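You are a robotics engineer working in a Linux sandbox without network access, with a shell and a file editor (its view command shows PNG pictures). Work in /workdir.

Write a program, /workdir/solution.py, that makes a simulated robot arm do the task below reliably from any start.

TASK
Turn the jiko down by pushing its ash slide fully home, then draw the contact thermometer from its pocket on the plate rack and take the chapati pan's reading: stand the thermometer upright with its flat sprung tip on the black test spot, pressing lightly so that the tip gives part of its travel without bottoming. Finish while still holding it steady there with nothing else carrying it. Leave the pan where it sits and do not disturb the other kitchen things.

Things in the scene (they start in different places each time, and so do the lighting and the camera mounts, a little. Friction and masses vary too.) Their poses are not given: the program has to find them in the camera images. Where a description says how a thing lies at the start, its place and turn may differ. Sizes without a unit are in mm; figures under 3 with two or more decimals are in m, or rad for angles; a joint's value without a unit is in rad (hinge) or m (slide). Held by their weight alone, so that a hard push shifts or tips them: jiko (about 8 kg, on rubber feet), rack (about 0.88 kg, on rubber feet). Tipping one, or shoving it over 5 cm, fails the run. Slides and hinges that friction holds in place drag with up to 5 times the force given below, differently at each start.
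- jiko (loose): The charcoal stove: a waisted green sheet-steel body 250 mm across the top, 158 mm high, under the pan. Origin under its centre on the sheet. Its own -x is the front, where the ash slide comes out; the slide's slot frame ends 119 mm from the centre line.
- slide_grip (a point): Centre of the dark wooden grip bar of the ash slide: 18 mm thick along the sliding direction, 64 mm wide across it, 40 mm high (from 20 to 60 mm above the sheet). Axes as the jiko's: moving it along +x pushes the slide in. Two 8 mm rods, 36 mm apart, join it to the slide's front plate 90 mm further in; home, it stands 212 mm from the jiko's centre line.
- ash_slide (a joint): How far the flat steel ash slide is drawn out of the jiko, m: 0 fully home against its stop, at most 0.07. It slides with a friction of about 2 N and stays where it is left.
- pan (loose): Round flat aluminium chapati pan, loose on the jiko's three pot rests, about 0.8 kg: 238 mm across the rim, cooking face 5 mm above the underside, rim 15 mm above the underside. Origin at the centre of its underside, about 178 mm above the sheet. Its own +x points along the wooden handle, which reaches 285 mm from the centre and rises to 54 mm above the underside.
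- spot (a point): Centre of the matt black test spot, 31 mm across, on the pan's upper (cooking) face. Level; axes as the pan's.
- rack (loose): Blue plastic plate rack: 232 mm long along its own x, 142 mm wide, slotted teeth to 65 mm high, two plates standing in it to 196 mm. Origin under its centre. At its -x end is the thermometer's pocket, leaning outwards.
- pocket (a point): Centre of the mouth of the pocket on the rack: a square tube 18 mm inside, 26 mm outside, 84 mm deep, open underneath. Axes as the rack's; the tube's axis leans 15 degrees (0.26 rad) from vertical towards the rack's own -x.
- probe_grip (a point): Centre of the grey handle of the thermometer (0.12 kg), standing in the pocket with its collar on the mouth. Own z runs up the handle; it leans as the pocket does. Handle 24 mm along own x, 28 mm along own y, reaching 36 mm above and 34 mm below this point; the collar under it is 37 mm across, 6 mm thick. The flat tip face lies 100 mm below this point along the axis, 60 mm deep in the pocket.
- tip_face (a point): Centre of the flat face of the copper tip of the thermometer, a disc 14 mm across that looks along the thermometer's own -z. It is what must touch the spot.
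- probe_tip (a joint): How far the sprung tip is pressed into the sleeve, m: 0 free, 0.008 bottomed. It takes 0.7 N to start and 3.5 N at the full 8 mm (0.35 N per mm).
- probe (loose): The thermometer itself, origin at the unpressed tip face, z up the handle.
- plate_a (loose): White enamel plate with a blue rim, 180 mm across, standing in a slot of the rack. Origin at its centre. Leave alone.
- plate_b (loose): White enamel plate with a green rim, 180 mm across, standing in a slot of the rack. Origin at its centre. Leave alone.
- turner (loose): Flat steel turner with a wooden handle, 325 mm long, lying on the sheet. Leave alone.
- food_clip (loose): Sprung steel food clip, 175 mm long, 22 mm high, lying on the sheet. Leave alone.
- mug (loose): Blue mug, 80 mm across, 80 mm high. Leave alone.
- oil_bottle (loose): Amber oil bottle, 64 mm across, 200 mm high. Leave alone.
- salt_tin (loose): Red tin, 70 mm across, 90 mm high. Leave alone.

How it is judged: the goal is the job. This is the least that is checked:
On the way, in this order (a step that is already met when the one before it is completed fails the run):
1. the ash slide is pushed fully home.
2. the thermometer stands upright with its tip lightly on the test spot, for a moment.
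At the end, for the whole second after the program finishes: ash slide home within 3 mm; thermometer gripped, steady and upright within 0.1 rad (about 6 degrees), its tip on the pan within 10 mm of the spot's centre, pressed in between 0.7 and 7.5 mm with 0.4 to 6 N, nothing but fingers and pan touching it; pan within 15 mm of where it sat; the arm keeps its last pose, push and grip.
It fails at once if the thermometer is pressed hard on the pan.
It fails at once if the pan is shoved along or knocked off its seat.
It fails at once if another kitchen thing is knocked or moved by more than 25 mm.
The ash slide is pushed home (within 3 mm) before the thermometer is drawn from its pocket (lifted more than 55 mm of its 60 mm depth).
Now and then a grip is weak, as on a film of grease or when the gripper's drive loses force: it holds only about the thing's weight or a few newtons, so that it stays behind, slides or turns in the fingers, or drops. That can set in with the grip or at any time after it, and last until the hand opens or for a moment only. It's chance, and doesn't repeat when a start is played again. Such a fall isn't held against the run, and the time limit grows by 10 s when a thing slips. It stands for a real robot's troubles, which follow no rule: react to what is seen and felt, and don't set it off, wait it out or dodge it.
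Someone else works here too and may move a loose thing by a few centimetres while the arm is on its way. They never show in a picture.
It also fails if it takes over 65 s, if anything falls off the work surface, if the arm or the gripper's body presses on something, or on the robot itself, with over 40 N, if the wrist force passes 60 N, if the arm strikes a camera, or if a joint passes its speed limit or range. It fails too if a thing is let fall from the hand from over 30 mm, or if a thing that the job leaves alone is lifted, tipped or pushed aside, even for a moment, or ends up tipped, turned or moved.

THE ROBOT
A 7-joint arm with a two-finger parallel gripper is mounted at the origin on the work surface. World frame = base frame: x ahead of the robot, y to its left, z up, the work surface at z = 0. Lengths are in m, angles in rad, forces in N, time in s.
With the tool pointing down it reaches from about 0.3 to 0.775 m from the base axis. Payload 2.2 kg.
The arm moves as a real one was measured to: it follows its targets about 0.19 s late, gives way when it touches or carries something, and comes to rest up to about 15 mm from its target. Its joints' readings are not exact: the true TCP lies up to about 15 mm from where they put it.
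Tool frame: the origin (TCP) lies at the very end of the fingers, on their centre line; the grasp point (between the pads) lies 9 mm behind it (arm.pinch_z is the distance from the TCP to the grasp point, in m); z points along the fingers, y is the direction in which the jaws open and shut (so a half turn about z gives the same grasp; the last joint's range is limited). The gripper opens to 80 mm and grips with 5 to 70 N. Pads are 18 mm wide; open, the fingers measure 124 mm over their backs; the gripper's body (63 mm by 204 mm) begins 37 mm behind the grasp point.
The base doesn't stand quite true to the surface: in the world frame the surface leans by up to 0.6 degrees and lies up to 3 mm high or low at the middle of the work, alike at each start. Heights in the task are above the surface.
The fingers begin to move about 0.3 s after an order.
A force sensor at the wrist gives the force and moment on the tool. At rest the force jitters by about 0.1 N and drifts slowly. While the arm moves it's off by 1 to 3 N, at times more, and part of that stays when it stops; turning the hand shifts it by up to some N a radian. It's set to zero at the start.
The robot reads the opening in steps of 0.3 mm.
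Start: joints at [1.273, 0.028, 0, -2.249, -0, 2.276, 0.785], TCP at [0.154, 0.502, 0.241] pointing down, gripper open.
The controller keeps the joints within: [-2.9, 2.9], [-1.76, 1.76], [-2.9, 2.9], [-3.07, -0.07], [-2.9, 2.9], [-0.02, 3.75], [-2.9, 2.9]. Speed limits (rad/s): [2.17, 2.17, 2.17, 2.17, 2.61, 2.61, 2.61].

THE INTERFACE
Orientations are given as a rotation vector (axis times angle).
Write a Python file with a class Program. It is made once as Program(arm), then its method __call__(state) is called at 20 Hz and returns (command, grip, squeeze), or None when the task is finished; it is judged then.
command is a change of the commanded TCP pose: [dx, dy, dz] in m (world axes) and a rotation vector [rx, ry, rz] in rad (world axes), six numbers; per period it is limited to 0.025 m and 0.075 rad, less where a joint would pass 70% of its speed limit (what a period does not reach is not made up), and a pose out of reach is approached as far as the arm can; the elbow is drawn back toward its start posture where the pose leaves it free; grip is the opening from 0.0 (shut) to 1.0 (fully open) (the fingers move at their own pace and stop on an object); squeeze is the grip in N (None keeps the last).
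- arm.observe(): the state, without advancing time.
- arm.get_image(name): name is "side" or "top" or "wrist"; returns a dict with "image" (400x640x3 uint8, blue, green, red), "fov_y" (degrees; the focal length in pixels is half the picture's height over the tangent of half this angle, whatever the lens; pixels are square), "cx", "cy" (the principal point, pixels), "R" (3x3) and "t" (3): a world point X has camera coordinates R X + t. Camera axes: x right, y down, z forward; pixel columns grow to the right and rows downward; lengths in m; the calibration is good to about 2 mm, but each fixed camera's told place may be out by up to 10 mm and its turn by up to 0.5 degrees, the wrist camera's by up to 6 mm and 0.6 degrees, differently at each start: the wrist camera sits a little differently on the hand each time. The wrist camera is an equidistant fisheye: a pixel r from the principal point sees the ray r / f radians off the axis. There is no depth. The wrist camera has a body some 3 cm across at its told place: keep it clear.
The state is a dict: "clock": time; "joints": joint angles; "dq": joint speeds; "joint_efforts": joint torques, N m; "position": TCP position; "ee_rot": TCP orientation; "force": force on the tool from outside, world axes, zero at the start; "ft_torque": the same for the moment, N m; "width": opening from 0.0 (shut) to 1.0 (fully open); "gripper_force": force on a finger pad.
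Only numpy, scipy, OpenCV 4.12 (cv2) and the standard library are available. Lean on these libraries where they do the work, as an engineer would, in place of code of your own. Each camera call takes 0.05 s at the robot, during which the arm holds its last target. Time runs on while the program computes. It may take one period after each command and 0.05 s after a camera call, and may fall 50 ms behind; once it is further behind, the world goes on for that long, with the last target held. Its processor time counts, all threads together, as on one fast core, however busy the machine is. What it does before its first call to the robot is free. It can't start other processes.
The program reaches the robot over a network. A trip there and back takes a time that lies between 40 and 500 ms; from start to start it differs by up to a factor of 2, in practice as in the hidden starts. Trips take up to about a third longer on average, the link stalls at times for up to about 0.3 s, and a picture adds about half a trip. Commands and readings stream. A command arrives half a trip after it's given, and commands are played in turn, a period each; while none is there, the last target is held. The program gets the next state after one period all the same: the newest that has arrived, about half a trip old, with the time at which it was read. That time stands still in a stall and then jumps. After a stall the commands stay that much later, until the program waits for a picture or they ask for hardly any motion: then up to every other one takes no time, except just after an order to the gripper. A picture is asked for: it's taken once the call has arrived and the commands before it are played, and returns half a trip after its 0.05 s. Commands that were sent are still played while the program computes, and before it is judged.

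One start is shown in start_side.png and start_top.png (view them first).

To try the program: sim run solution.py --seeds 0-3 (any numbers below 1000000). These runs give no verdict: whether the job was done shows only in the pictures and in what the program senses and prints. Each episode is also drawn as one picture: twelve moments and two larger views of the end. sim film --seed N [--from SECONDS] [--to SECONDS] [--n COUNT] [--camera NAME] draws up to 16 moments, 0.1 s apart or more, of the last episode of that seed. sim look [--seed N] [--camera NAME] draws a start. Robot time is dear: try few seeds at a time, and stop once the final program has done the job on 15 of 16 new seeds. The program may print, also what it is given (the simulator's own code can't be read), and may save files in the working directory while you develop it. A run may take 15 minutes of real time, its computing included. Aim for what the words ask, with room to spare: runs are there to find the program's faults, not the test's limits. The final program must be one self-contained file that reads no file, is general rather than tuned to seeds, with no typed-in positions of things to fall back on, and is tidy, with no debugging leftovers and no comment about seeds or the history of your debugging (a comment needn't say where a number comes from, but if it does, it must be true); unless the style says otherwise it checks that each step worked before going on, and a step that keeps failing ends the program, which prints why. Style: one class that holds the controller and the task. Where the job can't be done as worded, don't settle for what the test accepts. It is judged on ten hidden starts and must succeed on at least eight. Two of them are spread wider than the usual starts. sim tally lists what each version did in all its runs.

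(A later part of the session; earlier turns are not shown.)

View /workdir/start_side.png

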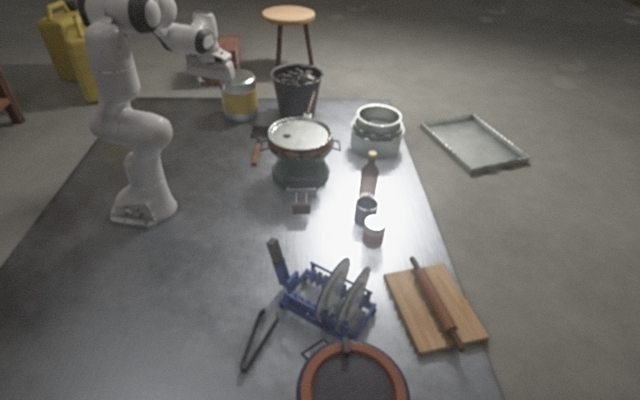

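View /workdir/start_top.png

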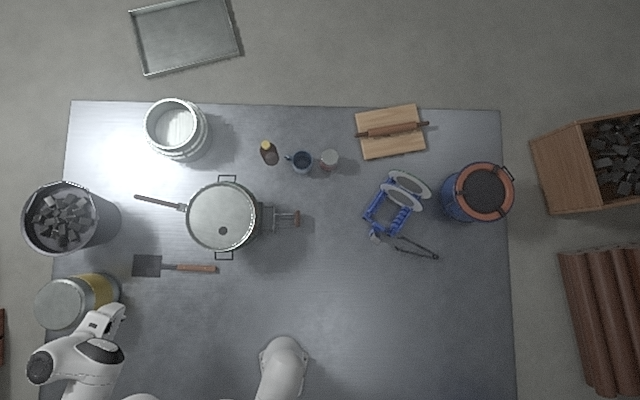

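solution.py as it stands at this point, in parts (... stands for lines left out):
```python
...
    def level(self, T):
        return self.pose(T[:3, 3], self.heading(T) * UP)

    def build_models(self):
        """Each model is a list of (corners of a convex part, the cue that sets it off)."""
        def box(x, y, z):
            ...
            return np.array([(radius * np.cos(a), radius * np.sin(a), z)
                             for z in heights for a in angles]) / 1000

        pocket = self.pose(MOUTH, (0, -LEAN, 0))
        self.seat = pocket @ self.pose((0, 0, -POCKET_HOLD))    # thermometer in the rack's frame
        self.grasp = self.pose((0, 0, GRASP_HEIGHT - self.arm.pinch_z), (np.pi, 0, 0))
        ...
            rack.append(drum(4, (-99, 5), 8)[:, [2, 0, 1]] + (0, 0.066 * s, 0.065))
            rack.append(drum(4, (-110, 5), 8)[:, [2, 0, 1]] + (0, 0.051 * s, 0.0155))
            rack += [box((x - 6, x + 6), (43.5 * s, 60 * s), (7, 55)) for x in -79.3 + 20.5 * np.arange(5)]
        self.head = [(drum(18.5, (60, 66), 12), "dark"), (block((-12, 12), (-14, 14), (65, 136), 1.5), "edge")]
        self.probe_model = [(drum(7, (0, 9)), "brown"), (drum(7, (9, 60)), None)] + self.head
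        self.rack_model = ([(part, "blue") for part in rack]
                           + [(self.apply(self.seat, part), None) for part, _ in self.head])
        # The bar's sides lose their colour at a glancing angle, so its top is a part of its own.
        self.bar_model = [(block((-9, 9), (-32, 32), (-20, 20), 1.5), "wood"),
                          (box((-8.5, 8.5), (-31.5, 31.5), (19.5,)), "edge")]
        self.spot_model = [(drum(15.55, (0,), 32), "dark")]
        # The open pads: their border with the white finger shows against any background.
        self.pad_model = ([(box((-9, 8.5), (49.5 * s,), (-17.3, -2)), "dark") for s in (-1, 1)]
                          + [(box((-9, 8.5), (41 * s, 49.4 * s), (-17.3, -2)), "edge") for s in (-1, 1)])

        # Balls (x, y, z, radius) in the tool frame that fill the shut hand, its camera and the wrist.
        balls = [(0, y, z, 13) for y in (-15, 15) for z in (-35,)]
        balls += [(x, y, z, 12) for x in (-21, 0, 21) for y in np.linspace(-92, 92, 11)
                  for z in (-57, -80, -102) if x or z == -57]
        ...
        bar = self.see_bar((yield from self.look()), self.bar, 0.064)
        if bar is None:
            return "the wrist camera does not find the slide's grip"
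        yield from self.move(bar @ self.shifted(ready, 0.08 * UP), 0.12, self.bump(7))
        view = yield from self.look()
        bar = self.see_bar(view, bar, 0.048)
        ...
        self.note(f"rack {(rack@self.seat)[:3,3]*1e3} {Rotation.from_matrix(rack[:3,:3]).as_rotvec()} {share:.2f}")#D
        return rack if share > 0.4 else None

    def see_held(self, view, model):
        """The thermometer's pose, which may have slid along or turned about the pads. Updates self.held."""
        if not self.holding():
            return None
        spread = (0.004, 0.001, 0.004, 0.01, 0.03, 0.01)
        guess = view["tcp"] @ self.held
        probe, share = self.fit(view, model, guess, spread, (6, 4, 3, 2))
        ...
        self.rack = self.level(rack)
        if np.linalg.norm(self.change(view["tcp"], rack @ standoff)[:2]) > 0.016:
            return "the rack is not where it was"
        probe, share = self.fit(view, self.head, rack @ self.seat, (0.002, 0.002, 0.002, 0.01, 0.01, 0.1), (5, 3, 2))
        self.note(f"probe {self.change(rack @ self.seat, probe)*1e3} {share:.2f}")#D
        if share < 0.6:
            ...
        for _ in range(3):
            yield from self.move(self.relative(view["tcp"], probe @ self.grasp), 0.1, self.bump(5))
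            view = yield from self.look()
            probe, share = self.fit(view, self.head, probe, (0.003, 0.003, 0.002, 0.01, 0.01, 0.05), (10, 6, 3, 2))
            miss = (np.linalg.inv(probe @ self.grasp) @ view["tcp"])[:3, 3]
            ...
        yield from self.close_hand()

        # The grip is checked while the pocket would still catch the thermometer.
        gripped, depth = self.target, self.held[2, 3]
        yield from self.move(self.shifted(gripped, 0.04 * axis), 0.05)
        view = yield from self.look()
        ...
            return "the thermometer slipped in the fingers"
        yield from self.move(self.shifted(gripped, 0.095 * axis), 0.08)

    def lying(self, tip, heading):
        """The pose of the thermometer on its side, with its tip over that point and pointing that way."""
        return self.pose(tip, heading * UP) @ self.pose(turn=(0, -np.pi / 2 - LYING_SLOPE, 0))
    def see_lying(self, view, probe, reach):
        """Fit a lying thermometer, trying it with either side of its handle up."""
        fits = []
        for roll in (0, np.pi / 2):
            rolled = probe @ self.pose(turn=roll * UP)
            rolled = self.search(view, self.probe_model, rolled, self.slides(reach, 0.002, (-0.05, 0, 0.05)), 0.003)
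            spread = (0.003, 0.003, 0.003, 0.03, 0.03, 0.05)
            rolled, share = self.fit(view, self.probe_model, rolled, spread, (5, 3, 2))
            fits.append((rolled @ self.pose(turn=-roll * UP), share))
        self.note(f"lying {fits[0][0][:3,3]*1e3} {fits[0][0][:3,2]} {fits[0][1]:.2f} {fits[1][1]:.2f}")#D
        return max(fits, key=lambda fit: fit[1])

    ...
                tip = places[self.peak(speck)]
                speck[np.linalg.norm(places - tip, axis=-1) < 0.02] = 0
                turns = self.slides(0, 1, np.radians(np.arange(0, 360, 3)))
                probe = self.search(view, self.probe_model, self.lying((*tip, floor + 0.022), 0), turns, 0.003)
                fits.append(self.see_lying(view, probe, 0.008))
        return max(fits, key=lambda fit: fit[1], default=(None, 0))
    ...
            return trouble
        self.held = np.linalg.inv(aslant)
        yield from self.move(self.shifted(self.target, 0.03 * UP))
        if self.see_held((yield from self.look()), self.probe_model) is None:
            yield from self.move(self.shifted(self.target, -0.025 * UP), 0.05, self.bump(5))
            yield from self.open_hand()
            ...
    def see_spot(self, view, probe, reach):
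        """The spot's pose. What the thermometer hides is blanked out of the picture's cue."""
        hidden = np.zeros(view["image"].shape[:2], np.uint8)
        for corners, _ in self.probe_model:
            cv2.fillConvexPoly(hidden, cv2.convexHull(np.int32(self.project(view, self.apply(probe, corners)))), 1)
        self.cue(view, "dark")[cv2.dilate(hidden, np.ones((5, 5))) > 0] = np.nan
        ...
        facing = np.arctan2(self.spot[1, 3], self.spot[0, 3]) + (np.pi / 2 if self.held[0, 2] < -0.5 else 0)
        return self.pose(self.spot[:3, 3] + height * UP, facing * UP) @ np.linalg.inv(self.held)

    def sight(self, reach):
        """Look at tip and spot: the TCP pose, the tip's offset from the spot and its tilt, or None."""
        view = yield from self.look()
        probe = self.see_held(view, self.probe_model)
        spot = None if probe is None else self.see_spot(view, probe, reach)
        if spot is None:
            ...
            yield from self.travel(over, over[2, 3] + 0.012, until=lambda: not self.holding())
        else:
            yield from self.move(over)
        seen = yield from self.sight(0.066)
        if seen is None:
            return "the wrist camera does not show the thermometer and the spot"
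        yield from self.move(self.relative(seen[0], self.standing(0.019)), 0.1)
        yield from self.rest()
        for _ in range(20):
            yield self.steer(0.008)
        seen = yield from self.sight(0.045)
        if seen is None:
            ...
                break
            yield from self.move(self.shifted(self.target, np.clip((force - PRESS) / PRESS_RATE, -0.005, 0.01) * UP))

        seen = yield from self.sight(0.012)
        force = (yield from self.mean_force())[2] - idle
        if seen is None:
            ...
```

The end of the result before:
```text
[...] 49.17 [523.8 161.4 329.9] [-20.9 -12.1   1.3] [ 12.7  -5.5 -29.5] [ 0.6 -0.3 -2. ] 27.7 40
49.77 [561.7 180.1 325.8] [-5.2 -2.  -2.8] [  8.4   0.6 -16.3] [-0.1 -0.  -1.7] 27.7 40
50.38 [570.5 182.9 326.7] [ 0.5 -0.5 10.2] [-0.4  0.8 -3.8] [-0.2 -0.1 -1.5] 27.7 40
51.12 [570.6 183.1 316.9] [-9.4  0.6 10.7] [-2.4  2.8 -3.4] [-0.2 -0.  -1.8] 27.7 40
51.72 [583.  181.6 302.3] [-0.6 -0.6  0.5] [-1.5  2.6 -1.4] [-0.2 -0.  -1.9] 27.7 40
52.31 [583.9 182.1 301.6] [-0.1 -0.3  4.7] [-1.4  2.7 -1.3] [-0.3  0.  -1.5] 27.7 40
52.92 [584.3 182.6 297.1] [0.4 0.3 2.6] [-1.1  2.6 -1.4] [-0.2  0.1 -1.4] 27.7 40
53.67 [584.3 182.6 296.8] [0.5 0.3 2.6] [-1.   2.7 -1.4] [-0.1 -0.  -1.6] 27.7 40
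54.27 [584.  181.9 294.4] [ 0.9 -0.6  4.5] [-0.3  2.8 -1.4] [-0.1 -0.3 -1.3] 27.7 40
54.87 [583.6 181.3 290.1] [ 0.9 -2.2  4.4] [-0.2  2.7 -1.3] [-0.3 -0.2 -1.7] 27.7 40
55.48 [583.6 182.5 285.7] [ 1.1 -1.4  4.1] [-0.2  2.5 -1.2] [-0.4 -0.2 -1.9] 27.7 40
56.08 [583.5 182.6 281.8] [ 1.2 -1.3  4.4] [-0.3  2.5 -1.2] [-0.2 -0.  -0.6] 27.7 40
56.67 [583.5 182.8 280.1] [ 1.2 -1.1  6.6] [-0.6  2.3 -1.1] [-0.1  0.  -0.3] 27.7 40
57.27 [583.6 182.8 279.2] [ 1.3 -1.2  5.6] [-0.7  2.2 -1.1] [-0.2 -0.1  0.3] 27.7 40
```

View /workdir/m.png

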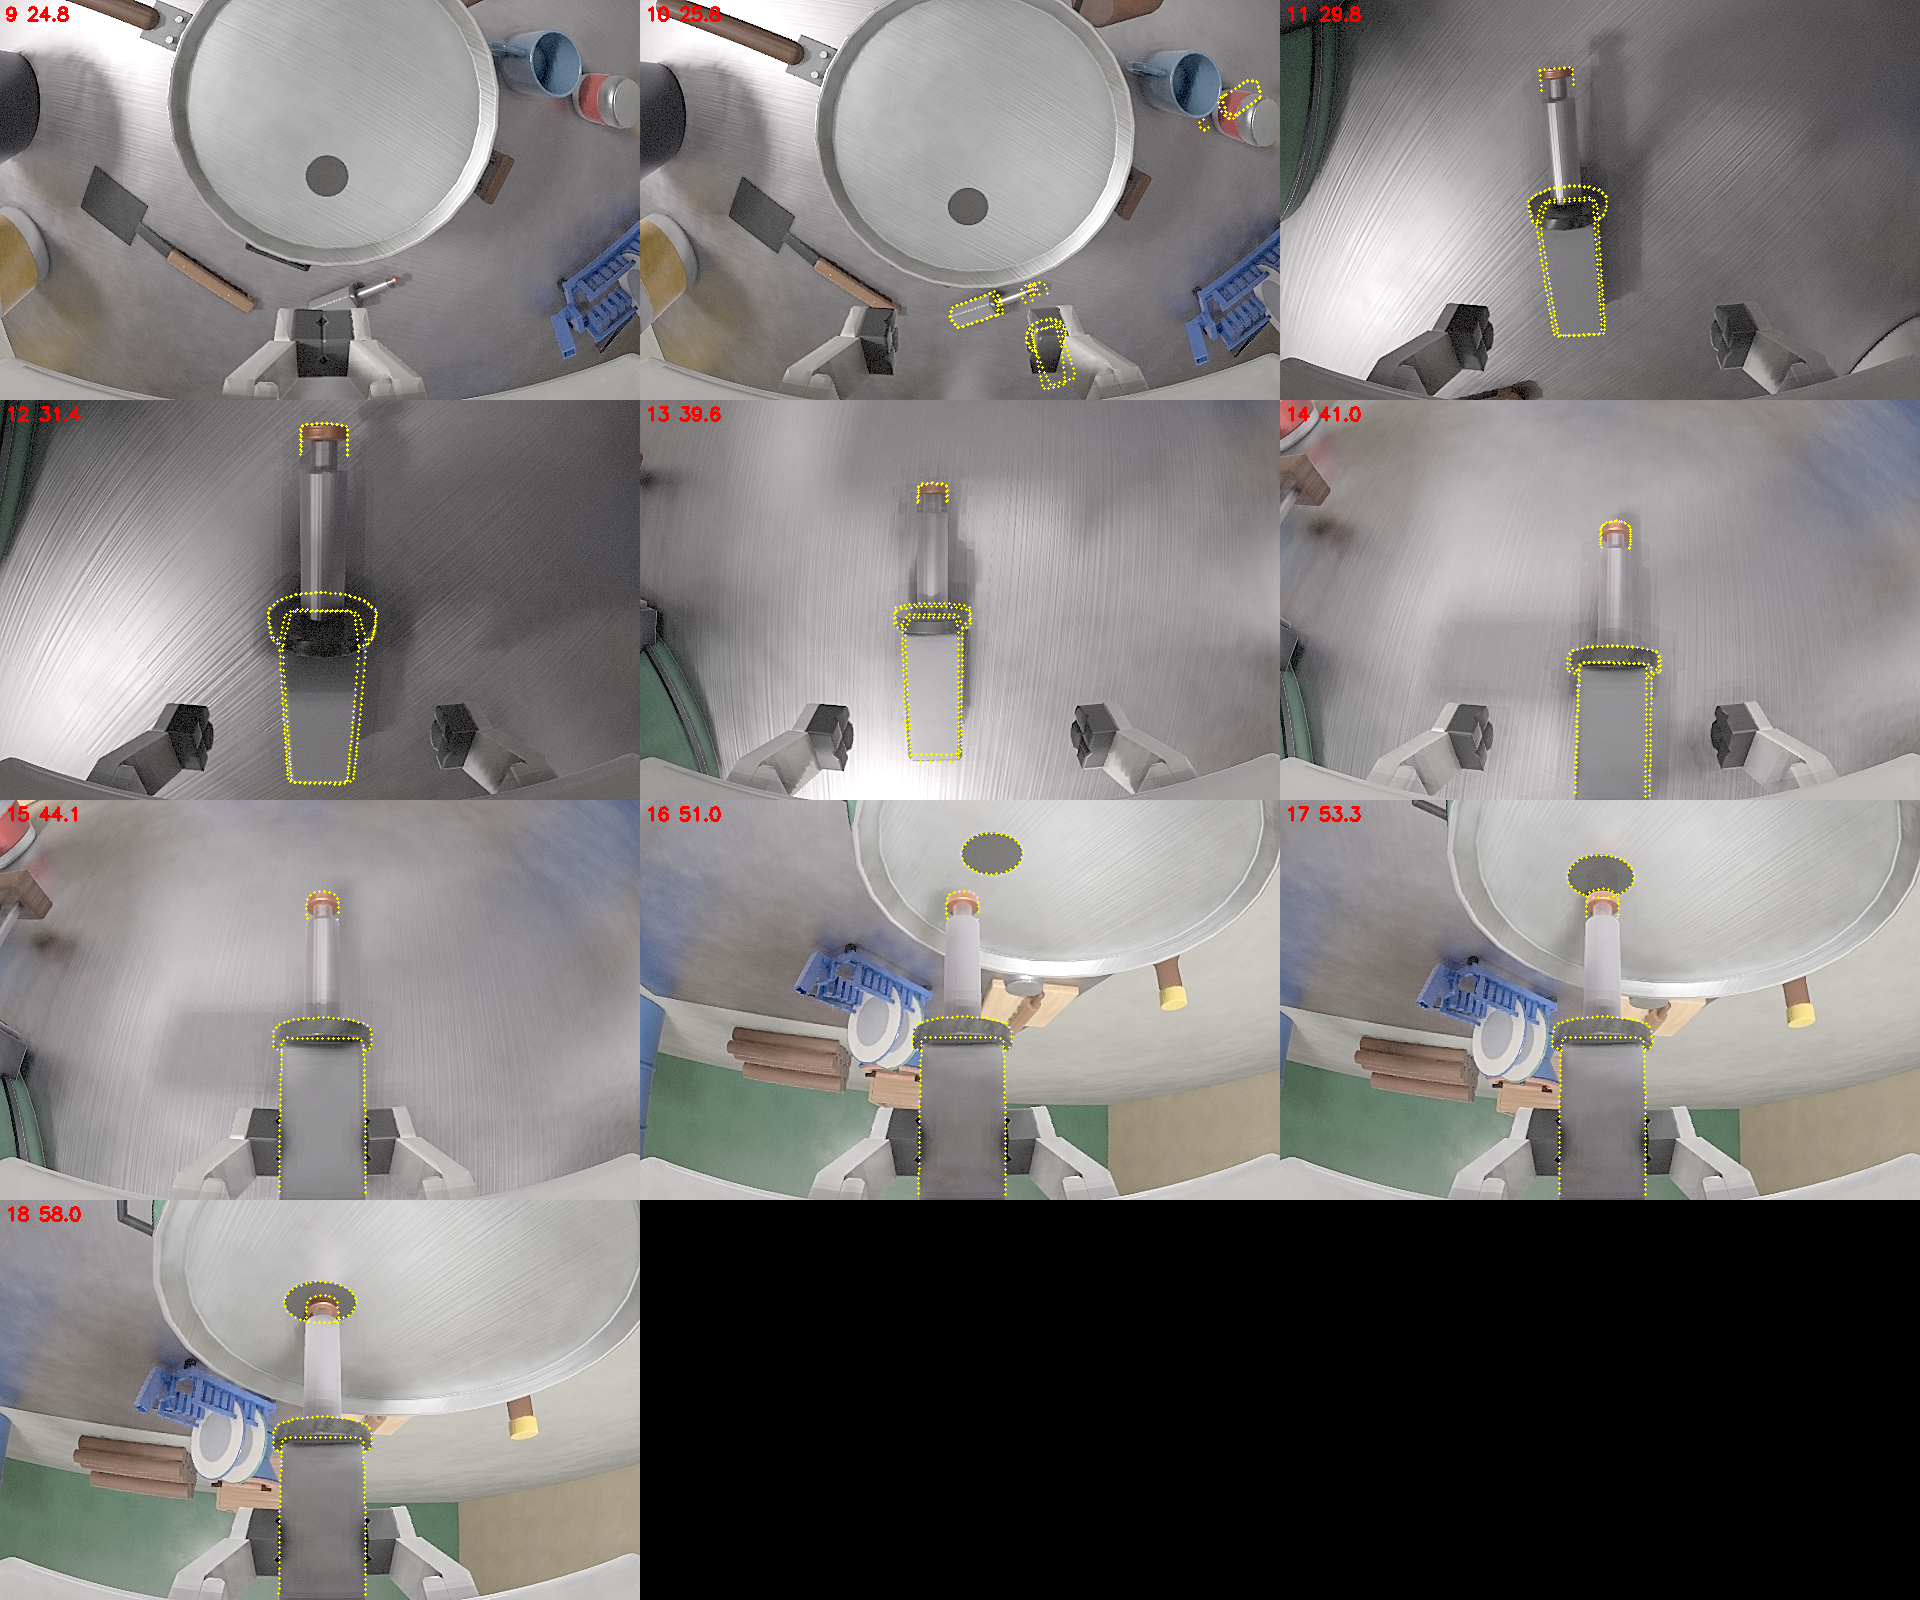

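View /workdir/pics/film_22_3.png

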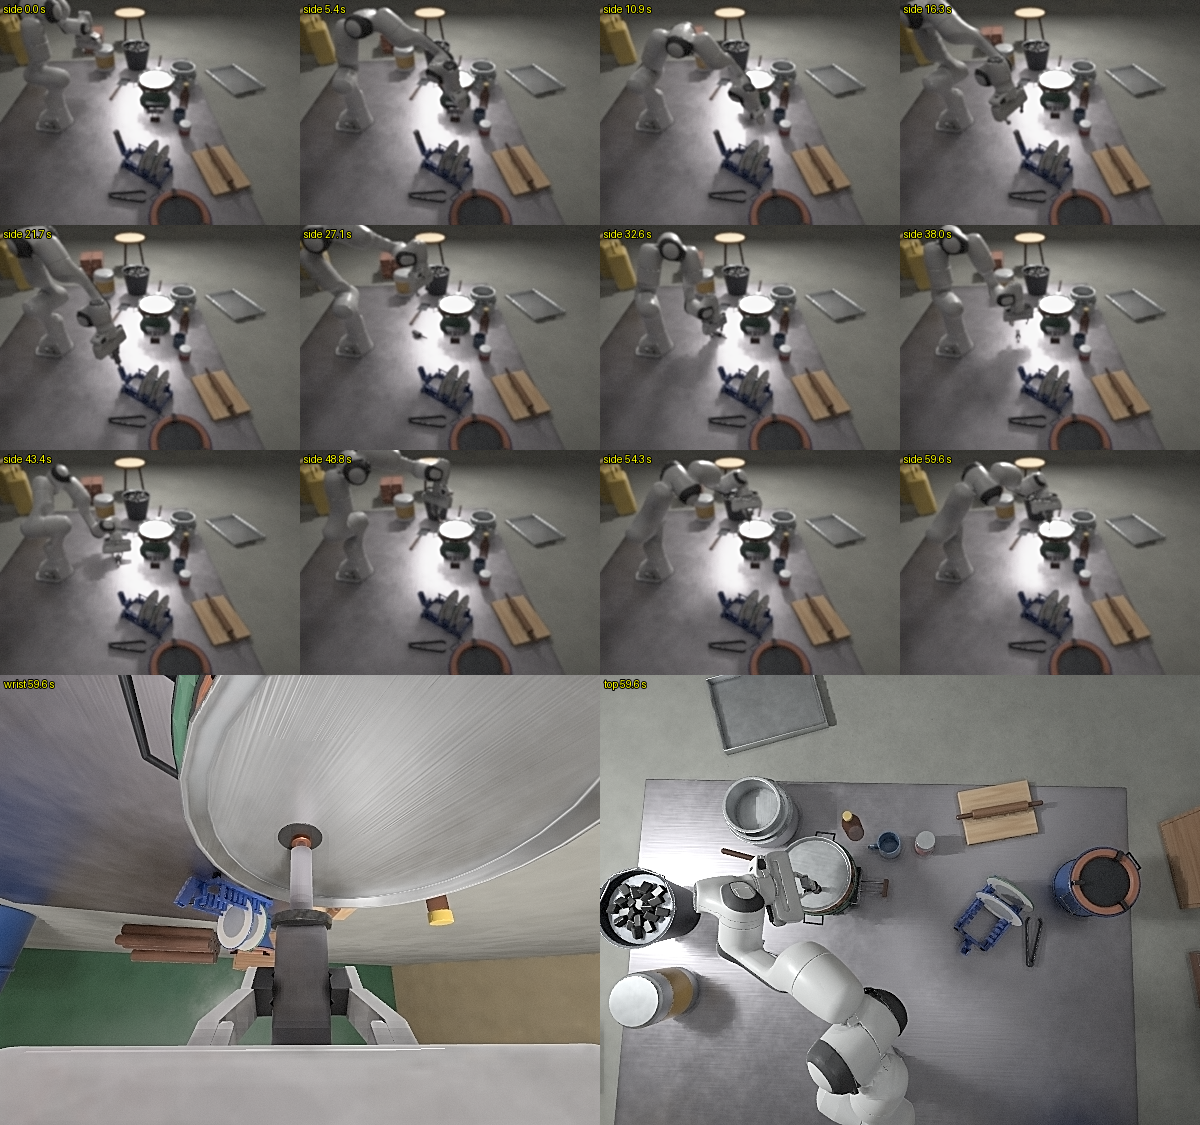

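```bash
cd /workdir; python3 - <<'E'
s=open('solution.py').read()
def rep(a,b,n=1):
    global s
    assert s.count(a)>=1,a
    s=s.replace(a,b)
a=s.index("    def build_models");b=s.index("        pocket = self.pose(MOUTH")
s=s[:a]+'''    # ------------------------------------------------------------------ models
    # A model is a list of (corners of a convex part, the cue that sets it off in a picture).
    # Parts are given in mm.

    @staticmethod
    def box(x, y, z, bevel=0):
        sizes = np.sort([x, y, z]).astype(float)
        inset = sizes + (bevel, -bevel)
        faces = [np.where(np.arange(3)[:, None] == k, sizes, inset) for k in range(3)]
        return np.unique([corner for face in faces for corner in itertools.product(*face)], axis=0) / 1000

    @staticmethod
    def drum(radius, heights, sides=16):
        angles = np.arange(sides) * 2 * np.pi / sides
        return np.array([(radius * np.cos(a), radius * np.sin(a), z) for z in heights for a in angles]) / 1000

    def head_model(self, across=28):
        """The thermometer's collar and handle, which is 24 or 28 across depending on its turn."""
        x, y = (52 - across) / 2, across / 2
        return [(self.drum(18.5, (60, 66), 12), "dark"), (self.box((-x, x), (-y, y), (65, 136), 1.5), "edge")]

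    def probe_model(self, across=28, pressed=0.0):
        tip, sleeve = self.drum(7, (pressed, pressed + 4)), self.drum(7, (12, 60))
        return [(tip, "brown"), (sleeve, None)] + self.head_model(across)

    def build_models(self):
        box, drum = self.box, self.drum
'''+s[b:]
a=s.index("        self.head = [");b=s.index("        self.rack_model =")
s=s[:a]+s[b:]
rep("for part, _ in self.head])","for part, _ in self.head_model()])")
rep("self.fit(view, self.head,","self.fit(view, self.head_model(),")
rep("(block((-9, 9), (-32, 32), (-20, 20), 1.5)","(box((-9, 9), (-32, 32), (-20, 20), 1.5)")
rep("(-31.5, 31.5), (19.5,))","(-31.5, 31.5), (19.5, 19.5))")
rep("(49.5 * s,), (-17.3","(49.5 * s, 49.5 * s), (-17.3")
rep("balls = [(0, y, z, 13) for y in (-15, 15) for z in (-35,)]","balls = [(0, y, -35, 13) for y in (-15, 15)]")
rep('''    def see_held(self, view, model):
        """The thermometer's pose, which may have slid along or turned about the pads. Updates self.held."""
        if not self.holding():
            return None
''','''    def see_held(self, view, tip_shows=True, pressed=0.0):
        """The thermometer's pose, which may have slid along or turned about the pads. Updates self.held."""
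        if not self.holding():
            return None
        across = 28 if self.state["width"] * OPENING > 0.026 else 24
        model = self.probe_model(across, pressed) if tip_shows else self.head_model(across)
''')
a=s.index("        gripped, depth = self.target");b=s.index("    def lying(")
s=s[:a]+'''        depth = self.held[2, 3]
        yield from self.move(self.shifted(self.target, 0.04 * axis), 0.05)
        seen = self.see_held((yield from self.look()), tip_shows=False)
        slip = self.held[2, 3] - depth
        if seen is None or slip > 0.005:
            if self.holding():
                yield from self.move(self.shifted(self.target, (slip - 0.04) * axis), 0.05, self.bump(5))
            yield from self.open_hand()
            yield from self.move(self.shifted(self.target, 0.04 * axis))
            return "the thermometer slipped in the fingers"
        yield from self.move(self.shifted(self.target, 0.055 * axis), 0.08)

    # ------------------------------------------------------------------ a dropped thermometer

'''+s[b:]
a=s.index("        for roll in (0, np.pi / 2):");b=s.index('        self.note(f"lying')
s=s[:a]+'''        for model in (self.probe_model(28), self.probe_model(24)):
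            guess = self.search(view, model, probe, self.slides(reach, 0.002, (-0.05, 0, 0.05)), 0.003)
            fits.append(self.fit(view, model, guess, (0.003, 0.003, 0.003, 0.03, 0.03, 0.05), (5, 3, 2)))
'''+s[b:]
rep("self.search(view, self.probe_model, self.lying","self.search(view, self.probe_model(), self.lying")
rep("self.see_held((yield from self.look()), self.probe_model) is None","self.see_held((yield from self.look())) is None")
rep("for corners, _ in self.probe_model:","for corners, _ in self.probe_model():")
rep("def sight(self, reach):","def sight(self, reach, pressed=0.0):")
rep("self.see_held(view, self.probe_model)","self.see_held(view, pressed=pressed)")
rep("seen = yield from self.sight(0.012)","seen = yield from self.sight(0.012, np.clip((force - 0.7) / 0.35, 0, 8))")
rep('''        seen = yield from self.sight(0.066)
        if seen is None:
''','''        seen = yield from self.sight(0.066)
        if seen is None and self.holding():
            # The handle may hide a spot that has been moved.
            yield from self.move(self.shifted(over, 0.04 * np.cross(UP, over[:3, 1]) * (-1, -1, 0)))
            seen = yield from self.sight(0.066)
        if seen is None:
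''')
rep("0.04 * np.cross(UP, over[:3, 1]) * (-1, -1, 0)","0.04 * np.cross(over[:3, 1], UP)")
rep('''        yield from self.move(bar @ self.shifted(ready, 0.08 * UP), 0.12''','''        shift = self.change(self.bar, bar)[:3] * (1, 1, 0)
        if np.linalg.norm(shift) > 0.035:
            self.bar, self.spot = self.shifted(self.bar, shift), self.shifted(self.spot, shift)
            self.pan_centre = self.pan_centre + shift[:2]
            return "the jiko is not where it was"
        yield from self.move(bar @ self.shifted(ready, 0.08 * UP), 0.12''')
open('solution.py','w').write(s)
E
cat solution.py
```

```text
"""Push a jiko's ash slide home, then hold a contact thermometer on the pan's test spot.

The top camera gives the layout. Every contact is prepared from close by with the wrist camera, by
fitting the outline of a model to the picture, so that the errors of the arm's readings drop out.
Poses are 4x4 matrices; lengths are in m. The task's steps are generators that yield one command
a period.
"""
import itertools

import cv2
import numpy as np
from scipy import ndimage, optimize
from scipy.spatial.transform import Rotation

PERIOD = 0.05
UP = np.array([0.0, 0.0, 1.0])
SAFE_HEIGHT = 0.28          # of the TCP in transit: clears pan, plates and bottle
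CELL = 0.003                # of the plan views
OPENING = 0.08
SQUEEZE = 40.0

SPOT_HEIGHT = 0.183
BAR_HEIGHT = 0.04
BAR_HOME = 0.212            # from the jiko's centre line
PUSH_GAP = 0.011            # between the fingers and the bar as they come down
PUSH_FORCE = 14.0           # well above the slide's friction, well below the jiko's
LEAN = 0.26
MOUTH = (-0.168, 0.0, 0.089)    # of the pocket in the rack's frame, measured in wrist pictures
POCKET_HOLD = 0.06          # depth of the tip in the pocket
GRASP_HEIGHT = 0.108        # of the grasp point above the tip face
LYING_SLOPE = 0.08          # of a thermometer lying on its collar and the end of its handle
SLANT = 0.8                 # between it and the fingers that pick it up
PRESS = 2.1                 # N on the tip: half of its travel
PRESS_RATE = 220.0          # N per m of commanded descent: the tip's spring and the arm's give in series


class Program:
    def __init__(self, arm):
        cv2.setNumThreads(1)
        self.arm = arm
        self.state = None
        self.target = None              # commanded TCP pose
        self.grip = 1.0
        self.waits = []                 # how long the pictures took: a measure of the network's delay
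        self.mount = None               # wrist camera in the tool frame, as told
        self.mount_error = np.zeros(3)  # its true place less the told one
        self.pan_centre = self.spot = self.bar = self.rack = self.vessels = None     # the layout
        self.held = None                # thermometer in the tool frame
        self.fell_at = None             # (x, y) over which it dropped
        self.build_models()
        self.steps = self.task()

    def __call__(self, state):
        self.state = state
        try:
            return next(self.steps), self.grip, SQUEEZE
        except StopIteration:
            return None
        except RuntimeError as reason:
            print(f"Stopped at {state['clock']:.1f} s: {reason}")
            return None

    def note(self, text):
        print(f"{self.state['clock']:5.1f} s  {text}")

    # ------------------------------------------------------------------ geometry

    @staticmethod
    def pose(place=(0, 0, 0), turn=(0, 0, 0)):
        T = np.eye(4)
        T[:3, :3] = Rotation.from_rotvec(turn).as_matrix()
        T[:3, 3] = place
        return T

    @staticmethod
    def apply(T, points):
        return np.asarray(points) @ T[:3, :3].T + T[:3, 3]

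    @staticmethod
    def shifted(T, by):
        T = T.copy()
        T[:3, 3] += by
        return T

    @staticmethod
    def change(a, b):
        """Shift and rotation vector, in world axes, that take pose a to pose b."""
        return np.r_[b[:3, 3] - a[:3, 3], Rotation.from_matrix(b[:3, :3] @ a[:3, :3].T).as_rotvec()]

    @staticmethod
    def changed(T, change):
        T = T.copy()
        T[:3, :3] = Rotation.from_rotvec(change[3:]).as_matrix() @ T[:3, :3]
        T[:3, 3] += change[:3]
        return T

    @staticmethod
    def heading(T):
        return np.arctan2(T[1, 0], T[0, 0])

    def level(self, T):
        return self.pose(T[:3, 3], self.heading(T) * UP)

    # ------------------------------------------------------------------ models
    # A model is a list of (corners of a convex part, the cue that sets it off in a picture).
    # Parts are given in mm.

    @staticmethod
    def box(x, y, z, bevel=0):
        sizes = np.sort([x, y, z]).astype(float)
        inset = sizes + (bevel, -bevel)
        faces = [np.where(np.arange(3)[:, None] == k, sizes, inset) for k in range(3)]
        return np.unique([corner for face in faces for corner in itertools.product(*face)], axis=0) / 1000

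    @staticmethod
    def drum(radius, heights, sides=16):
        angles = np.arange(sides) * 2 * np.pi / sides
        return np.array([(radius * np.cos(a), radius * np.sin(a), z) for z in heights for a in angles]) / 1000

    def head_model(self, across=28):
        """The thermometer's collar and handle, which is 24 or 28 across depending on its turn."""
        x, y = (52 - across) / 2, across / 2
        return [(self.drum(18.5, (60, 66), 12), "dark"), (self.box((-x, x), (-y, y), (65, 136), 1.5), "edge")]

    def probe_model(self, across=28, pressed=0.0):
        tip, sleeve = self.drum(7, (pressed, pressed + 4)), self.drum(7, (12, 60))
        return [(tip, "brown"), (sleeve, None)] + self.head_model(across)

    def build_models(self):
        box, drum = self.box, self.drum
        pocket = self.pose(MOUTH, (0, -LEAN, 0))
        self.seat = pocket @ self.pose((0, 0, -POCKET_HOLD))    # thermometer in the rack's frame
        self.grasp = self.pose((0, 0, GRASP_HEIGHT - self.arm.pinch_z), (np.pi, 0, 0))

        rack = [box((-116, -109), (-71, 71), (5, 20)), box((-124, -114), (-25, 25), (18, 52)),
                box((-142, -116), (-14, 14), (8, 22)),
                self.apply(pocket, box((-13, 13), (-13, 13), (-84, 0)))]
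        for s in (-1, 1):
            rack.append(box((-116, 5), (62 * s, 71 * s), (5, 20)))
            rack.append(drum(4, (-99, 5), 8)[:, [2, 0, 1]] + (0, 0.066 * s, 0.065))
            rack.append(drum(4, (-110, 5), 8)[:, [2, 0, 1]] + (0, 0.051 * s, 0.0155))
            rack += [box((x - 6, x + 6), (43.5 * s, 60 * s), (7, 55)) for x in -79.3 + 20.5 * np.arange(5)]
        self.rack_model = ([(part, "blue") for part in rack]
                           + [(self.apply(self.seat, part), None) for part, _ in self.head_model()])
        # The bar's sides lose their colour at a glancing angle, so its top is a part of its own.
        self.bar_model = [(box((-9, 9), (-32, 32), (-20, 20), 1.5), "wood"),
                          (box((-8.5, 8.5), (-31.5, 31.5), (19.5, 19.5)), "edge")]
        self.spot_model = [(drum(15.55, (0,), 32), "dark")]
        # The open pads: their border with the white finger shows against any background.
        self.pad_model = ([(box((-9, 8.5), (49.5 * s, 49.5 * s), (-17.3, -2)), "dark") for s in (-1, 1)]
                          + [(box((-9, 8.5), (41 * s, 49.4 * s), (-17.3, -2)), "edge") for s in (-1, 1)])

        # Balls (x, y, z, radius) in the tool frame that fill the shut hand, its camera and the wrist.
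        balls = [(0, y, -35, 13) for y in (-15, 15)]
        balls += [(x, y, z, 12) for x in (-21, 0, 21) for y in np.linspace(-92, 92, 11)
                  for z in (-57, -80, -102) if x or z == -57]
        balls += [(0, 0, z, 48) for z in (-125, -160, -195)] + [(0, 0, -225, 60), (0, 70, -140, 32)]
        balls += [(82, 0, -92, 22), (55, 0, -100, 20)]
        self.hand_balls = np.array(balls) / 1000

    # ------------------------------------------------------------------ pictures

    def picture(self, name):
        """A picture with its camera's pose; a wrist picture also holds the TCP pose of its moment."""
        asked = self.state["clock"]
        shot = self.arm.get_image(name)
        self.state = self.arm.observe()
        self.waits.append(self.state["clock"] - asked)
        camera = np.eye(4)
        camera[:3, :3], camera[:3, 3] = shot["R"], shot["t"]
        view = dict(image=shot["image"], camera=np.linalg.inv(camera), fisheye=name == "wrist", cues={},
                    focal=shot["image"].shape[0] / 2 / np.tan(np.radians(shot["fov_y"]) / 2),
                    centre=np.array([shot["cx"], shot["cy"]]))
        if view["fisheye"]:
            if self.mount is None:
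                self.mount = np.linalg.inv(self.tcp()) @ view["camera"]
            view["tcp"] = view["camera"] @ np.linalg.inv(self.mount)
            view["camera"] = view["tcp"] @ self.shifted(self.mount, self.mount_error)
        return view

    @staticmethod
    def project(view, points):
        local = (points - view["camera"][:3, 3]) @ view["camera"][:3, :3]
        if view["fisheye"]:
            off_axis = np.hypot(local[..., 0], local[..., 1]) + 1e-9
            scale = np.arctan2(off_axis, local[..., 2]) / off_axis
        else:
            scale = 1 / local[..., 2]
        return local[..., :2] * (view["focal"] * scale)[..., None] + view["centre"]

    @staticmethod
    def cue(view, name):
        """A map that is about 1 higher on things of the named look than beside them."""
        if name not in view["cues"]:
            image = cv2.GaussianBlur(view["image"].astype(np.float32), (0, 0), 0.9 if view["fisheye"] else 0.6)
            sparse = image[::8, ::8].reshape(-1, 3) + 1
            tint = np.median(sparse / sparse.mean(1, keepdims=True), axis=0)
            b, g, r = cv2.split(image / tint)
            if name == "blue":
                cue = np.clip(5 * (b - (g + r) / 2) / (b + r + 10), 0, 1)
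            elif name == "brown":
                cue = np.clip(6 * (r - (g + b) / 2) / (r + b + 10), 0, 1)
            elif name == "yellow":
                cue = 5 * (g - b - abs(r - g)) / (g + b + 30)
            else:
                cue = -1.5 * np.log((b + g + r) / 3 + 8)
            view["cues"][name] = cue.astype(np.float32)
        return view["cues"][name]

    @staticmethod
    def sample(image, pixels):
        pixels = pixels.astype(np.float32)
        return cv2.remap(image, pixels[..., 0], pixels[..., 1], cv2.INTER_LINEAR,
                         borderMode=cv2.BORDER_REPLICATE)

    def contrast(self, view, name, inner, outer):
        """How well the step from the inner to the outer pixels suits the named cue."""
        def step(name):
            cue = self.cue(view, name)
            return self.sample(cue, inner) - self.sample(cue, outer)

        if name == "edge":
            return np.hypot(step("dark"), step("brown") / 2)
        if name == "wood":
            return step("brown") + abs(step("dark")) / 2
        return step(name)

    def outline(self, view, model, pose, spacing=4):
        """Points on the model's outline (in its frame), their outward normals in the picture, their cues.

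        A part is hidden by the parts after it and merges with parts of its own cue; a part without
        a cue only hides.
        """
        to_camera = np.linalg.inv(view["camera"]) @ pose

        def flat(points):
            local = self.apply(to_camera, points)
            return local[:, :2] / local[:, 2:]

        hulls, points, along, owner = [], [], [], []
        for k, (corners, cue) in enumerate(model):
            ring = corners[cv2.convexHull(flat(corners).astype(np.float32), returnPoints=False)[:, 0]]
            hulls.append(flat(ring))
            if cue:
                closed = np.vstack([ring, ring[:1]])
                pixels = self.project(view, self.apply(pose, closed))
                run = np.r_[0, np.cumsum(np.linalg.norm(np.diff(pixels, axis=0), axis=1))]
                stations = np.arange(spacing / 2, run[-1], spacing)
                side = np.searchsorted(run, stations) - 1
                edges = np.diff(closed, axis=0)[side]
                points.append(closed[side] + edges * ((stations - run[side]) / np.diff(run)[side])[:, None])
                along.append(edges)
                owner.append(np.full(len(side), k))
        points, along, owner = map(np.concatenate, (points, along, owner))
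        cues = np.array([str(cue) for _, cue in model])[owner]
        pixels = self.project(view, self.apply(pose, points))
        tangent = self.project(view, self.apply(pose, points + 1e-3 * along)) - pixels
        normals = tangent[:, ::-1] * (1, -1) / np.linalg.norm(tangent, axis=1, keepdims=True)
        beside = flat(points) + normals * 2 / view["focal"]
        seen = ((pixels > 3) & (pixels < np.array(view["image"].shape[1::-1]) - 4)).all(1)
        for k, hull in enumerate(hulls):
            edges, offsets = np.roll(hull, -1, 0) - hull, beside[:, None] - hull
            inside = (edges[:, 0] * offsets[..., 1] - edges[:, 1] * offsets[..., 0] > 0).all(1)
            seen &= ~(inside & (owner != k) & ((owner < k) | (cues == model[k][1])))
        return points[seen], normals[seen], cues[seen]

    def search(self, view, model, pose, changes, margin):
        """Of the given changes of the pose, the one whose outline has the best contrast across it."""
        points, normals, cues = self.outline(view, model, pose, spacing=9)
        if len(points) < 4:
            return pose
        arms = points @ pose[:3, :3].T
        outward = margin * np.c_[normals, np.zeros(len(normals))] @ view["camera"][:3, :3].T
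        turns = Rotation.from_rotvec(changes[:, 3:]).as_matrix().transpose(0, 2, 1)
        places = (pose[:3, 3] + changes[:, :3])[:, None]
        score = np.zeros(len(changes))
        for name in set(cues):
            inner, outer = (self.project(view, (arms + s * outward)[cues == name] @ turns + places) for s in (-1, 1))
            contrast = self.contrast(view, name, inner, outer)
            score += np.nansum(np.minimum(contrast / 2 if name == "edge" else contrast, 0.7), axis=1)
        return self.changed(pose, changes[score.argmax()])

    @staticmethod
    def slides(reach, step, turns=(0,)):
        """Changes of pose over the work surface."""
        steps = np.arange(-reach, reach + step / 2, step)
        return np.array([(x, y, 0, 0, 0, turn) for x in steps for y in steps for turn in turns])

    def fit(self, view, model, pose, spread, reaches=(8, 5, 3, 2)):
        """Draw the model's outline onto the picture's edges.

        spread is how far the pose may be out, as shifts and turns in its own axes. Returns the pose
        and the share of the outline that lies on an edge.
        """
        spread, start, x = np.array(spread), pose, np.zeros(6)

        def placed(x):
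            return start @ self.pose(x[:3] * spread[:3], x[3:] * spread[3:])

        for reach in reaches:
            points, normals, cues = self.outline(view, model, placed(x))
            if len(points) < 8:
                return pose, 0.0
            pixels = self.project(view, self.apply(placed(x), points))
            offsets = np.arange(-reach - 1, reach + 1.01, 0.25)
            lines = pixels[:, None] + normals[:, None] * offsets[:, None]
            offsets = offsets[4:-4]
            drop = np.zeros((len(points), len(offsets)))
            for name in set(cues):
                drop[cues == name] = self.contrast(view, name, lines[cues == name, :-8], lines[cues == name, 8:])
            visible = ~np.isnan(drop[:, len(offsets) // 2])
            best = np.nan_to_num(drop * np.exp(-0.5 * (offsets / reach) ** 2)).argmax(1)
< truncated lines 313-729 >
...e), self.fit(view, model, guess, spread), key=lambda fit: fit[1])
        self.note(f"held {self.change(np.linalg.inv(self.grasp), np.linalg.inv(view['tcp']) @ probe)*1e3} {share:.2f}")#D
        if share < 0.5:
            return None
        self.held = np.linalg.inv(view["tcp"]) @ probe
        return probe

    def holding(self):
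        return 0.02 < self.state["width"] * OPENING < 0.033

    def close_hand(self):
        self.grip = 0.0
        limit = self.state["clock"] + 2.5
        while self.state["gripper_force"] < 2 and self.state["width"] > 0.1 and self.state["clock"] < limit:
            yield np.zeros(6)
        yield from self.hold(0.15)

    def open_hand(self):
        self.grip = 1.0
        limit = self.state["clock"] + 2.5
        while self.state["width"] < 0.8 and self.state["clock"] < limit:
            yield np.zeros(6)

    def draw_thermometer(self):
        """Grip the handle end-on and pull it out along the pocket."""
        yield from self.rise()
        self.grip = 1.0
        yield from self.travel(self.shifted(self.rack @ self.seat @ self.grasp, 0.14 * UP))
        rack = self.see_rack((yield from self.look()), self.rack, 0.066)
        if rack is None:
            return "the wrist camera does not find the rack"
        standoff = self.seat @ self.shifted(self.grasp, 0.05 * UP)
        yield from self.move(rack @ standoff)
        view = yield from self.look()
        rack = self.see_rack(view, rack, 0.048)
        if rack is None:
            return "the wrist camera has lost the rack"
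        self.rack = self.level(rack)
        if np.linalg.norm(self.change(view["tcp"], rack @ standoff)[:2]) > 0.016:
            return "the rack is not where it was"
        probe, share = self.fit(view, self.head_model(), rack @ self.seat, (0.002, 0.002, 0.002, 0.01, 0.01, 0.1), (5, 3, 2))
        self.note(f"probe {self.change(rack @ self.seat, probe)*1e3} {share:.2f}")#D
        if share < 0.6:
            if self.held is not None:
                self.fell_at = probe[:2, 3]
            return "the thermometer is not in its pocket"

        axis = probe[:3, 2]
        for _ in range(3):
            yield from self.move(self.relative(view["tcp"], probe @ self.grasp), 0.1, self.bump(5))
            view = yield from self.look()
            probe, share = self.fit(view, self.head_model(), probe, (0.003, 0.003, 0.002, 0.01, 0.01, 0.05), (10, 6, 3, 2))
            miss = (np.linalg.inv(probe @ self.grasp) @ view["tcp"])[:3, 3]
            self.note(f"at grasp {miss*1e3} {share:.2f}")#D
            if share < 0.45 or (abs(miss) < (0.005, 0.0035, 0.005)).all():
                break
        if share < 0.45 or abs(miss).max() > 0.007:
            yield from self.move(self.shifted(self.target, 0.05 * axis))
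            return "the fingers are not around the handle"
        self.held = np.linalg.inv(view["tcp"]) @ probe
        self.held[1, 3] = 0
        yield from self.close_hand()

        # The grip is checked while the pocket would still catch the thermometer.
        depth = self.held[2, 3]
        yield from self.move(self.shifted(self.target, 0.04 * axis), 0.05)
        seen = self.see_held((yield from self.look()), tip_shows=False)
        slip = self.held[2, 3] - depth
        if seen is None or slip > 0.005:
            if self.holding():
                yield from self.move(self.shifted(self.target, (slip - 0.04) * axis), 0.05, self.bump(5))
            yield from self.open_hand()
            yield from self.move(self.shifted(self.target, 0.04 * axis))
            return "the thermometer slipped in the fingers"
        yield from self.move(self.shifted(self.target, 0.055 * axis), 0.08)

    # ------------------------------------------------------------------ a dropped thermometer

    def lying(self, tip, heading):
        """The pose of the thermometer on its side, with its tip over that point and pointing that way."""
        return self.pose(tip, heading * UP) @ self.pose(turn=(0, -np.pi / 2 - LYING_SLOPE, 0))

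    def see_lying(self, view, probe, reach):
        """Fit a lying thermometer, trying it with either side of its handle up."""
        fits = []
        for model in (self.probe_model(28), self.probe_model(24)):
            guess = self.search(view, model, probe, self.slides(reach, 0.002, (-0.05, 0, 0.05)), 0.003)
            fits.append(self.fit(view, model, guess, (0.003, 0.003, 0.003, 0.03, 0.03, 0.05), (5, 3, 2)))
        self.note(f"lying {fits[0][0][:3,3]*1e3} {fits[0][0][:3,2]} {fits[0][1]:.2f} {fits[1][1]:.2f}")#D
        return max(fits, key=lambda fit: fit[1])

    def find_lying(self, view):
        """The dropped thermometer: of the small copper-coloured specks, the one its outline fits on."""
        fits = []
        for floor, middle, reach in ((0.0, self.fell_at, 0.35), (SPOT_HEIGHT, self.pan_centre, 0.13)):
            copper, places = self.plan_view(view, "brown", floor + 0.02, middle, reach)
            speck = cv2.blur(copper, (3, 3)) - cv2.dilate(copper, self.ring(0.018, 0.024)[0])
            for _ in range(4):
                if speck.max() < 0.1:
                    break
                tip = places[self.peak(speck)]
                speck[np.linalg.norm(places - tip, axis=-1) < 0.02] = 0
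                turns = self.slides(0, 1, np.radians(np.arange(0, 360, 3)))
                probe = self.search(view, self.probe_model(), self.lying((*tip, floor + 0.022), 0), turns, 0.003)
                fits.append(self.see_lying(view, probe, 0.008))
        return max(fits, key=lambda fit: fit[1], default=(None, 0))

    def side_grasp(self, slant):
        """The TCP in the frame of a lying thermometer, with the fingers at that angle to its axis."""
        return self.pose((0, 0, 0.1), (0, slant, 0)) @ self.pose((0, 0, -self.arm.pinch_z), (np.pi, 0, 0))

    def grip_lying(self, probe, grasp):
        yield from self.move(self.shifted(probe @ grasp, 0.07 * UP), 0.12, self.bump(7))
        for rise in (0.025, 0.0):
            view = yield from self.look()
            probe, share = self.see_lying(view, probe, 0.02)
            if share < 0.5:
                return "the wrist camera has lost the dropped thermometer"
            probe = self.lying(probe[:3, 3], np.arctan2(-probe[1, 2], -probe[0, 2]))
            goal = self.relative(view["tcp"], self.shifted(probe @ grasp, rise * UP))
            if (yield from self.move(goal, 0.05, self.bump(5))):
                return "something is in the way of the dropped thermometer"
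        yield from self.rest()
        yield from self.close_hand()
        if not self.holding():
            return "the fingers missed the dropped thermometer"

    def pick_up(self):
        """Grip the dropped thermometer aslant, so that it can be stood upright without a new grip."""
        self.grip = 1.0
        outwards = self.pose(turn=np.arctan2(self.fell_at[1], self.fell_at[0]) * UP)
        for further in (0.03, 0.18, -0.1):
            reach = np.clip(np.linalg.norm(self.fell_at) + further, 0.33, 0.7)
            yield from self.travel(outwards @ self.pose((reach, 0, 0.34), (np.pi, 0, 0)))
            probe, share = self.find_lying((yield from self.look()))
            if share > 0.65:
                break
        else:
            return "the dropped thermometer is not to be seen"

        aslant, square = self.side_grasp(SLANT), self.side_grasp(np.pi / 2)
        middle = self.apply(probe, (0, 0, 0.1))
        self.fell_at = middle[:2]
        clearance = self.clearance_field(middle, floor=0.0)

        def fits(tcp):
            reach = np.linalg.norm(tcp[:2, 3])
            lean = np.arctan2(tcp[:2, 2] @ tcp[:2, 3] / reach, -tcp[2, 2])
            room = clearance(self.apply(tcp, self.hand_balls[:, :3])) - self.hand_balls[:, 3]
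            return room.min() > 0 and self.wrist_bend(reach, tcp[2, 3], lean) < 3.45

        if not fits(probe @ aslant):
            # It is first laid down anew, turned and shifted as little as makes that grip possible.
            about = self.pose(middle)
            changes = sorted(self.slides(0.06, 0.06, np.arange(-8, 9) * 0.35), key=lambda c: abs(c) @ (15, 15, 0, 0, 0, 1))
            moves = (about @ self.pose(c[:3], c[3:]) @ np.linalg.inv(about) for c in changes
                     if middle[2] < SPOT_HEIGHT or not c[:2].any())
            relay = next((move for move in moves if fits(move @ probe @ aslant)), None)
            if relay is None or not fits(probe @ square):
                raise RuntimeError("the dropped thermometer lies where the hand cannot get at it")
            yield from self.move(self.shifted(probe @ square, (SAFE_HEIGHT + 0.04 - middle[2]) * UP))
            trouble = yield from self.grip_lying(probe, square)
            if trouble:
                return trouble
            down = relay @ self.target
            yield from self.move(self.shifted(self.target, 0.03 * UP))
            yield from self.move(self.shifted(down, 0.03 * UP), 0.1)
            yield from self.move(self.shifted(down, 0.004 * UP))
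            yield from self.rest()
            yield from self.open_hand()
            yield from self.move(self.shifted(down, 0.09 * UP), 0.12)
            probe = relay @ probe
            self.fell_at = self.apply(relay, middle)[:2]
        yield from self.move(self.shifted(probe @ aslant, (self.target[2, 3] - middle[2]) * UP))
        trouble = yield from self.grip_lying(probe, aslant)
        if trouble:
            return trouble
        self.held = np.linalg.inv(aslant)
        yield from self.move(self.shifted(self.target, 0.03 * UP))
        if self.see_held((yield from self.look())) is None:
            yield from self.move(self.shifted(self.target, -0.025 * UP), 0.05, self.bump(5))
            yield from self.open_hand()
            return "the dropped thermometer did not come up with the fingers"

    # ------------------------------------------------------------------ the reading

    def see_spot(self, view, probe, reach):
        """The spot's pose. What the thermometer hides is blanked out of the picture's cue."""
        hidden = np.zeros(view["image"].shape[:2], np.uint8)
        for corners, _ in self.probe_model():
            cv2.fillConvexPoly(hidden, cv2.convexHull(np.int32(self.project(view, self.apply(probe, corners)))), 1)
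        self.cue(view, "dark")[cv2.dilate(hidden, np.ones((5, 5))) > 0] = np.nan
        spot = self.search(view, self.spot_model, self.spot, self.slides(reach, 0.003), 0.003)
        spot, share = self.fit(view, self.spot_model, spot, (0.01, 0.01, 0.006, 1e-4, 1e-4, 1e-4), (6, 4, 3, 2))
        self.note(f"spot {spot[:3,3]*1e3} {share:.2f}")#D
        return spot if share > 0.6 else None

    def standing(self, height):
        """The TCP pose that holds the thermometer upright with its tip at that height over the spot."""
        # A hand that holds it aslant stands to one side, where the wrist has range to spare.
        facing = np.arctan2(self.spot[1, 3], self.spot[0, 3]) + (np.pi / 2 if self.held[0, 2] < -0.5 else 0)
        return self.pose(self.spot[:3, 3] + height * UP, facing * UP) @ np.linalg.inv(self.held)

    def sight(self, reach, pressed=0.0):
        """Look at tip and spot: the TCP pose, the tip's offset from the spot and its tilt, or None."""
        view = yield from self.look()
        probe = self.see_held(view, pressed=pressed)
        spot = None if probe is None else self.see_spot(view, probe, reach)
        if spot is None:
            return None
        self.spot = spot
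        self.note(f"offset {(probe - spot)[:3, 3]*1e3} tilt {np.arccos(probe[2, 2]):.3f}")#D
        return view["tcp"], (probe - spot)[:3, 3], np.arccos(min(probe[2, 2], 1))

    def steer(self, descent, free=True):
        """A command that lowers the tip and, while it is free, works off its drift and tilt."""
        change = np.r_[-descent * PERIOD * UP, 0, 0, 0]
        if free:
            tcp, gain = self.tcp(), 0.45 * PERIOD / self.delay()
            probe = tcp @ self.held
            change[3:] = gain * np.cross(probe[:3, 2], UP)
            change[:2] = (gain * (self.spot - probe)[:3, 3] - np.cross(change[3:], (probe - tcp)[:3, 3]))[:2]
        return self.command(self.changed(self.target, change))

    def take_reading(self):
        """Line the tip up over the spot, lower it until the spring gives, and check the result."""
        over = self.standing(0.04)
        if np.linalg.norm(self.change(self.target, over)[:2]) > 0.05:
            yield from self.travel(over, over[2, 3] + 0.012, until=lambda: not self.holding())
        else:
            yield from self.move(over)
        seen = yield from self.sight(0.066)
        if seen is None and self.holding():
            # The handle may hide a spot that has been moved.
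            yield from self.move(self.shifted(over, 0.04 * np.cross(over[:3, 1], UP)))
            seen = yield from self.sight(0.066)
        if seen is None:
            return "the wrist camera does not show the thermometer and the spot"
        yield from self.move(self.relative(seen[0], self.standing(0.019)), 0.1)
        yield from self.rest()
        for _ in range(20):
            yield self.steer(0.008)
        seen = yield from self.sight(0.045)
        if seen is None:
            return "the wrist camera has lost the thermometer or the spot"
        _, offset, tilt = seen
        if np.linalg.norm(offset[:2]) > 0.008 or tilt > 0.08 or not 0.004 < offset[2] < 0.025:
            return "the tip is not lined up over the spot"

        idle = (yield from self.mean_force(0.4))[2]
        speed, floor, forces = 0.007, self.target[2, 3] - offset[2] - 0.025, [0.0] * 3
        enough = max(PRESS - PRESS_RATE * speed * (self.delay() + 0.1), 0.8)
        while np.mean(forces[-3:]) < enough and self.target[2, 3] > floor:
            yield self.steer(speed, free=np.mean(forces[-3:]) < 0.5)
            forces.append(self.state["force"][2] - idle)
        for _ in range(4):
            yield from self.rest()
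            force = (yield from self.mean_force())[2] - idle
            self.note(f"force {force:.2f}")#D
            if abs(force - PRESS) < 0.5 or not self.holding():
                break
            yield from self.move(self.shifted(self.target, np.clip((force - PRESS) / PRESS_RATE, -0.005, 0.01) * UP))

        seen = yield from self.sight(0.012, np.clip((force - 0.7) / 0.35, 0, 8))
        force = (yield from self.mean_force())[2] - idle
        if seen is None:
            return "the wrist camera does not show the tip on the spot"
        _, offset, tilt = seen
        report = (f"tip {1000 * np.linalg.norm(offset[:2]):.1f} mm from the spot's centre, "
                  f"tilt {tilt:.3f} rad, pressed with {force:.1f} N")
        if np.linalg.norm(offset[:2]) > 0.0065 or tilt > 0.065 or not 1.2 < force < 3.0 or not self.holding():
            return f"not good enough: {report}"
        self.note(f"holding the reading: {report}")
```

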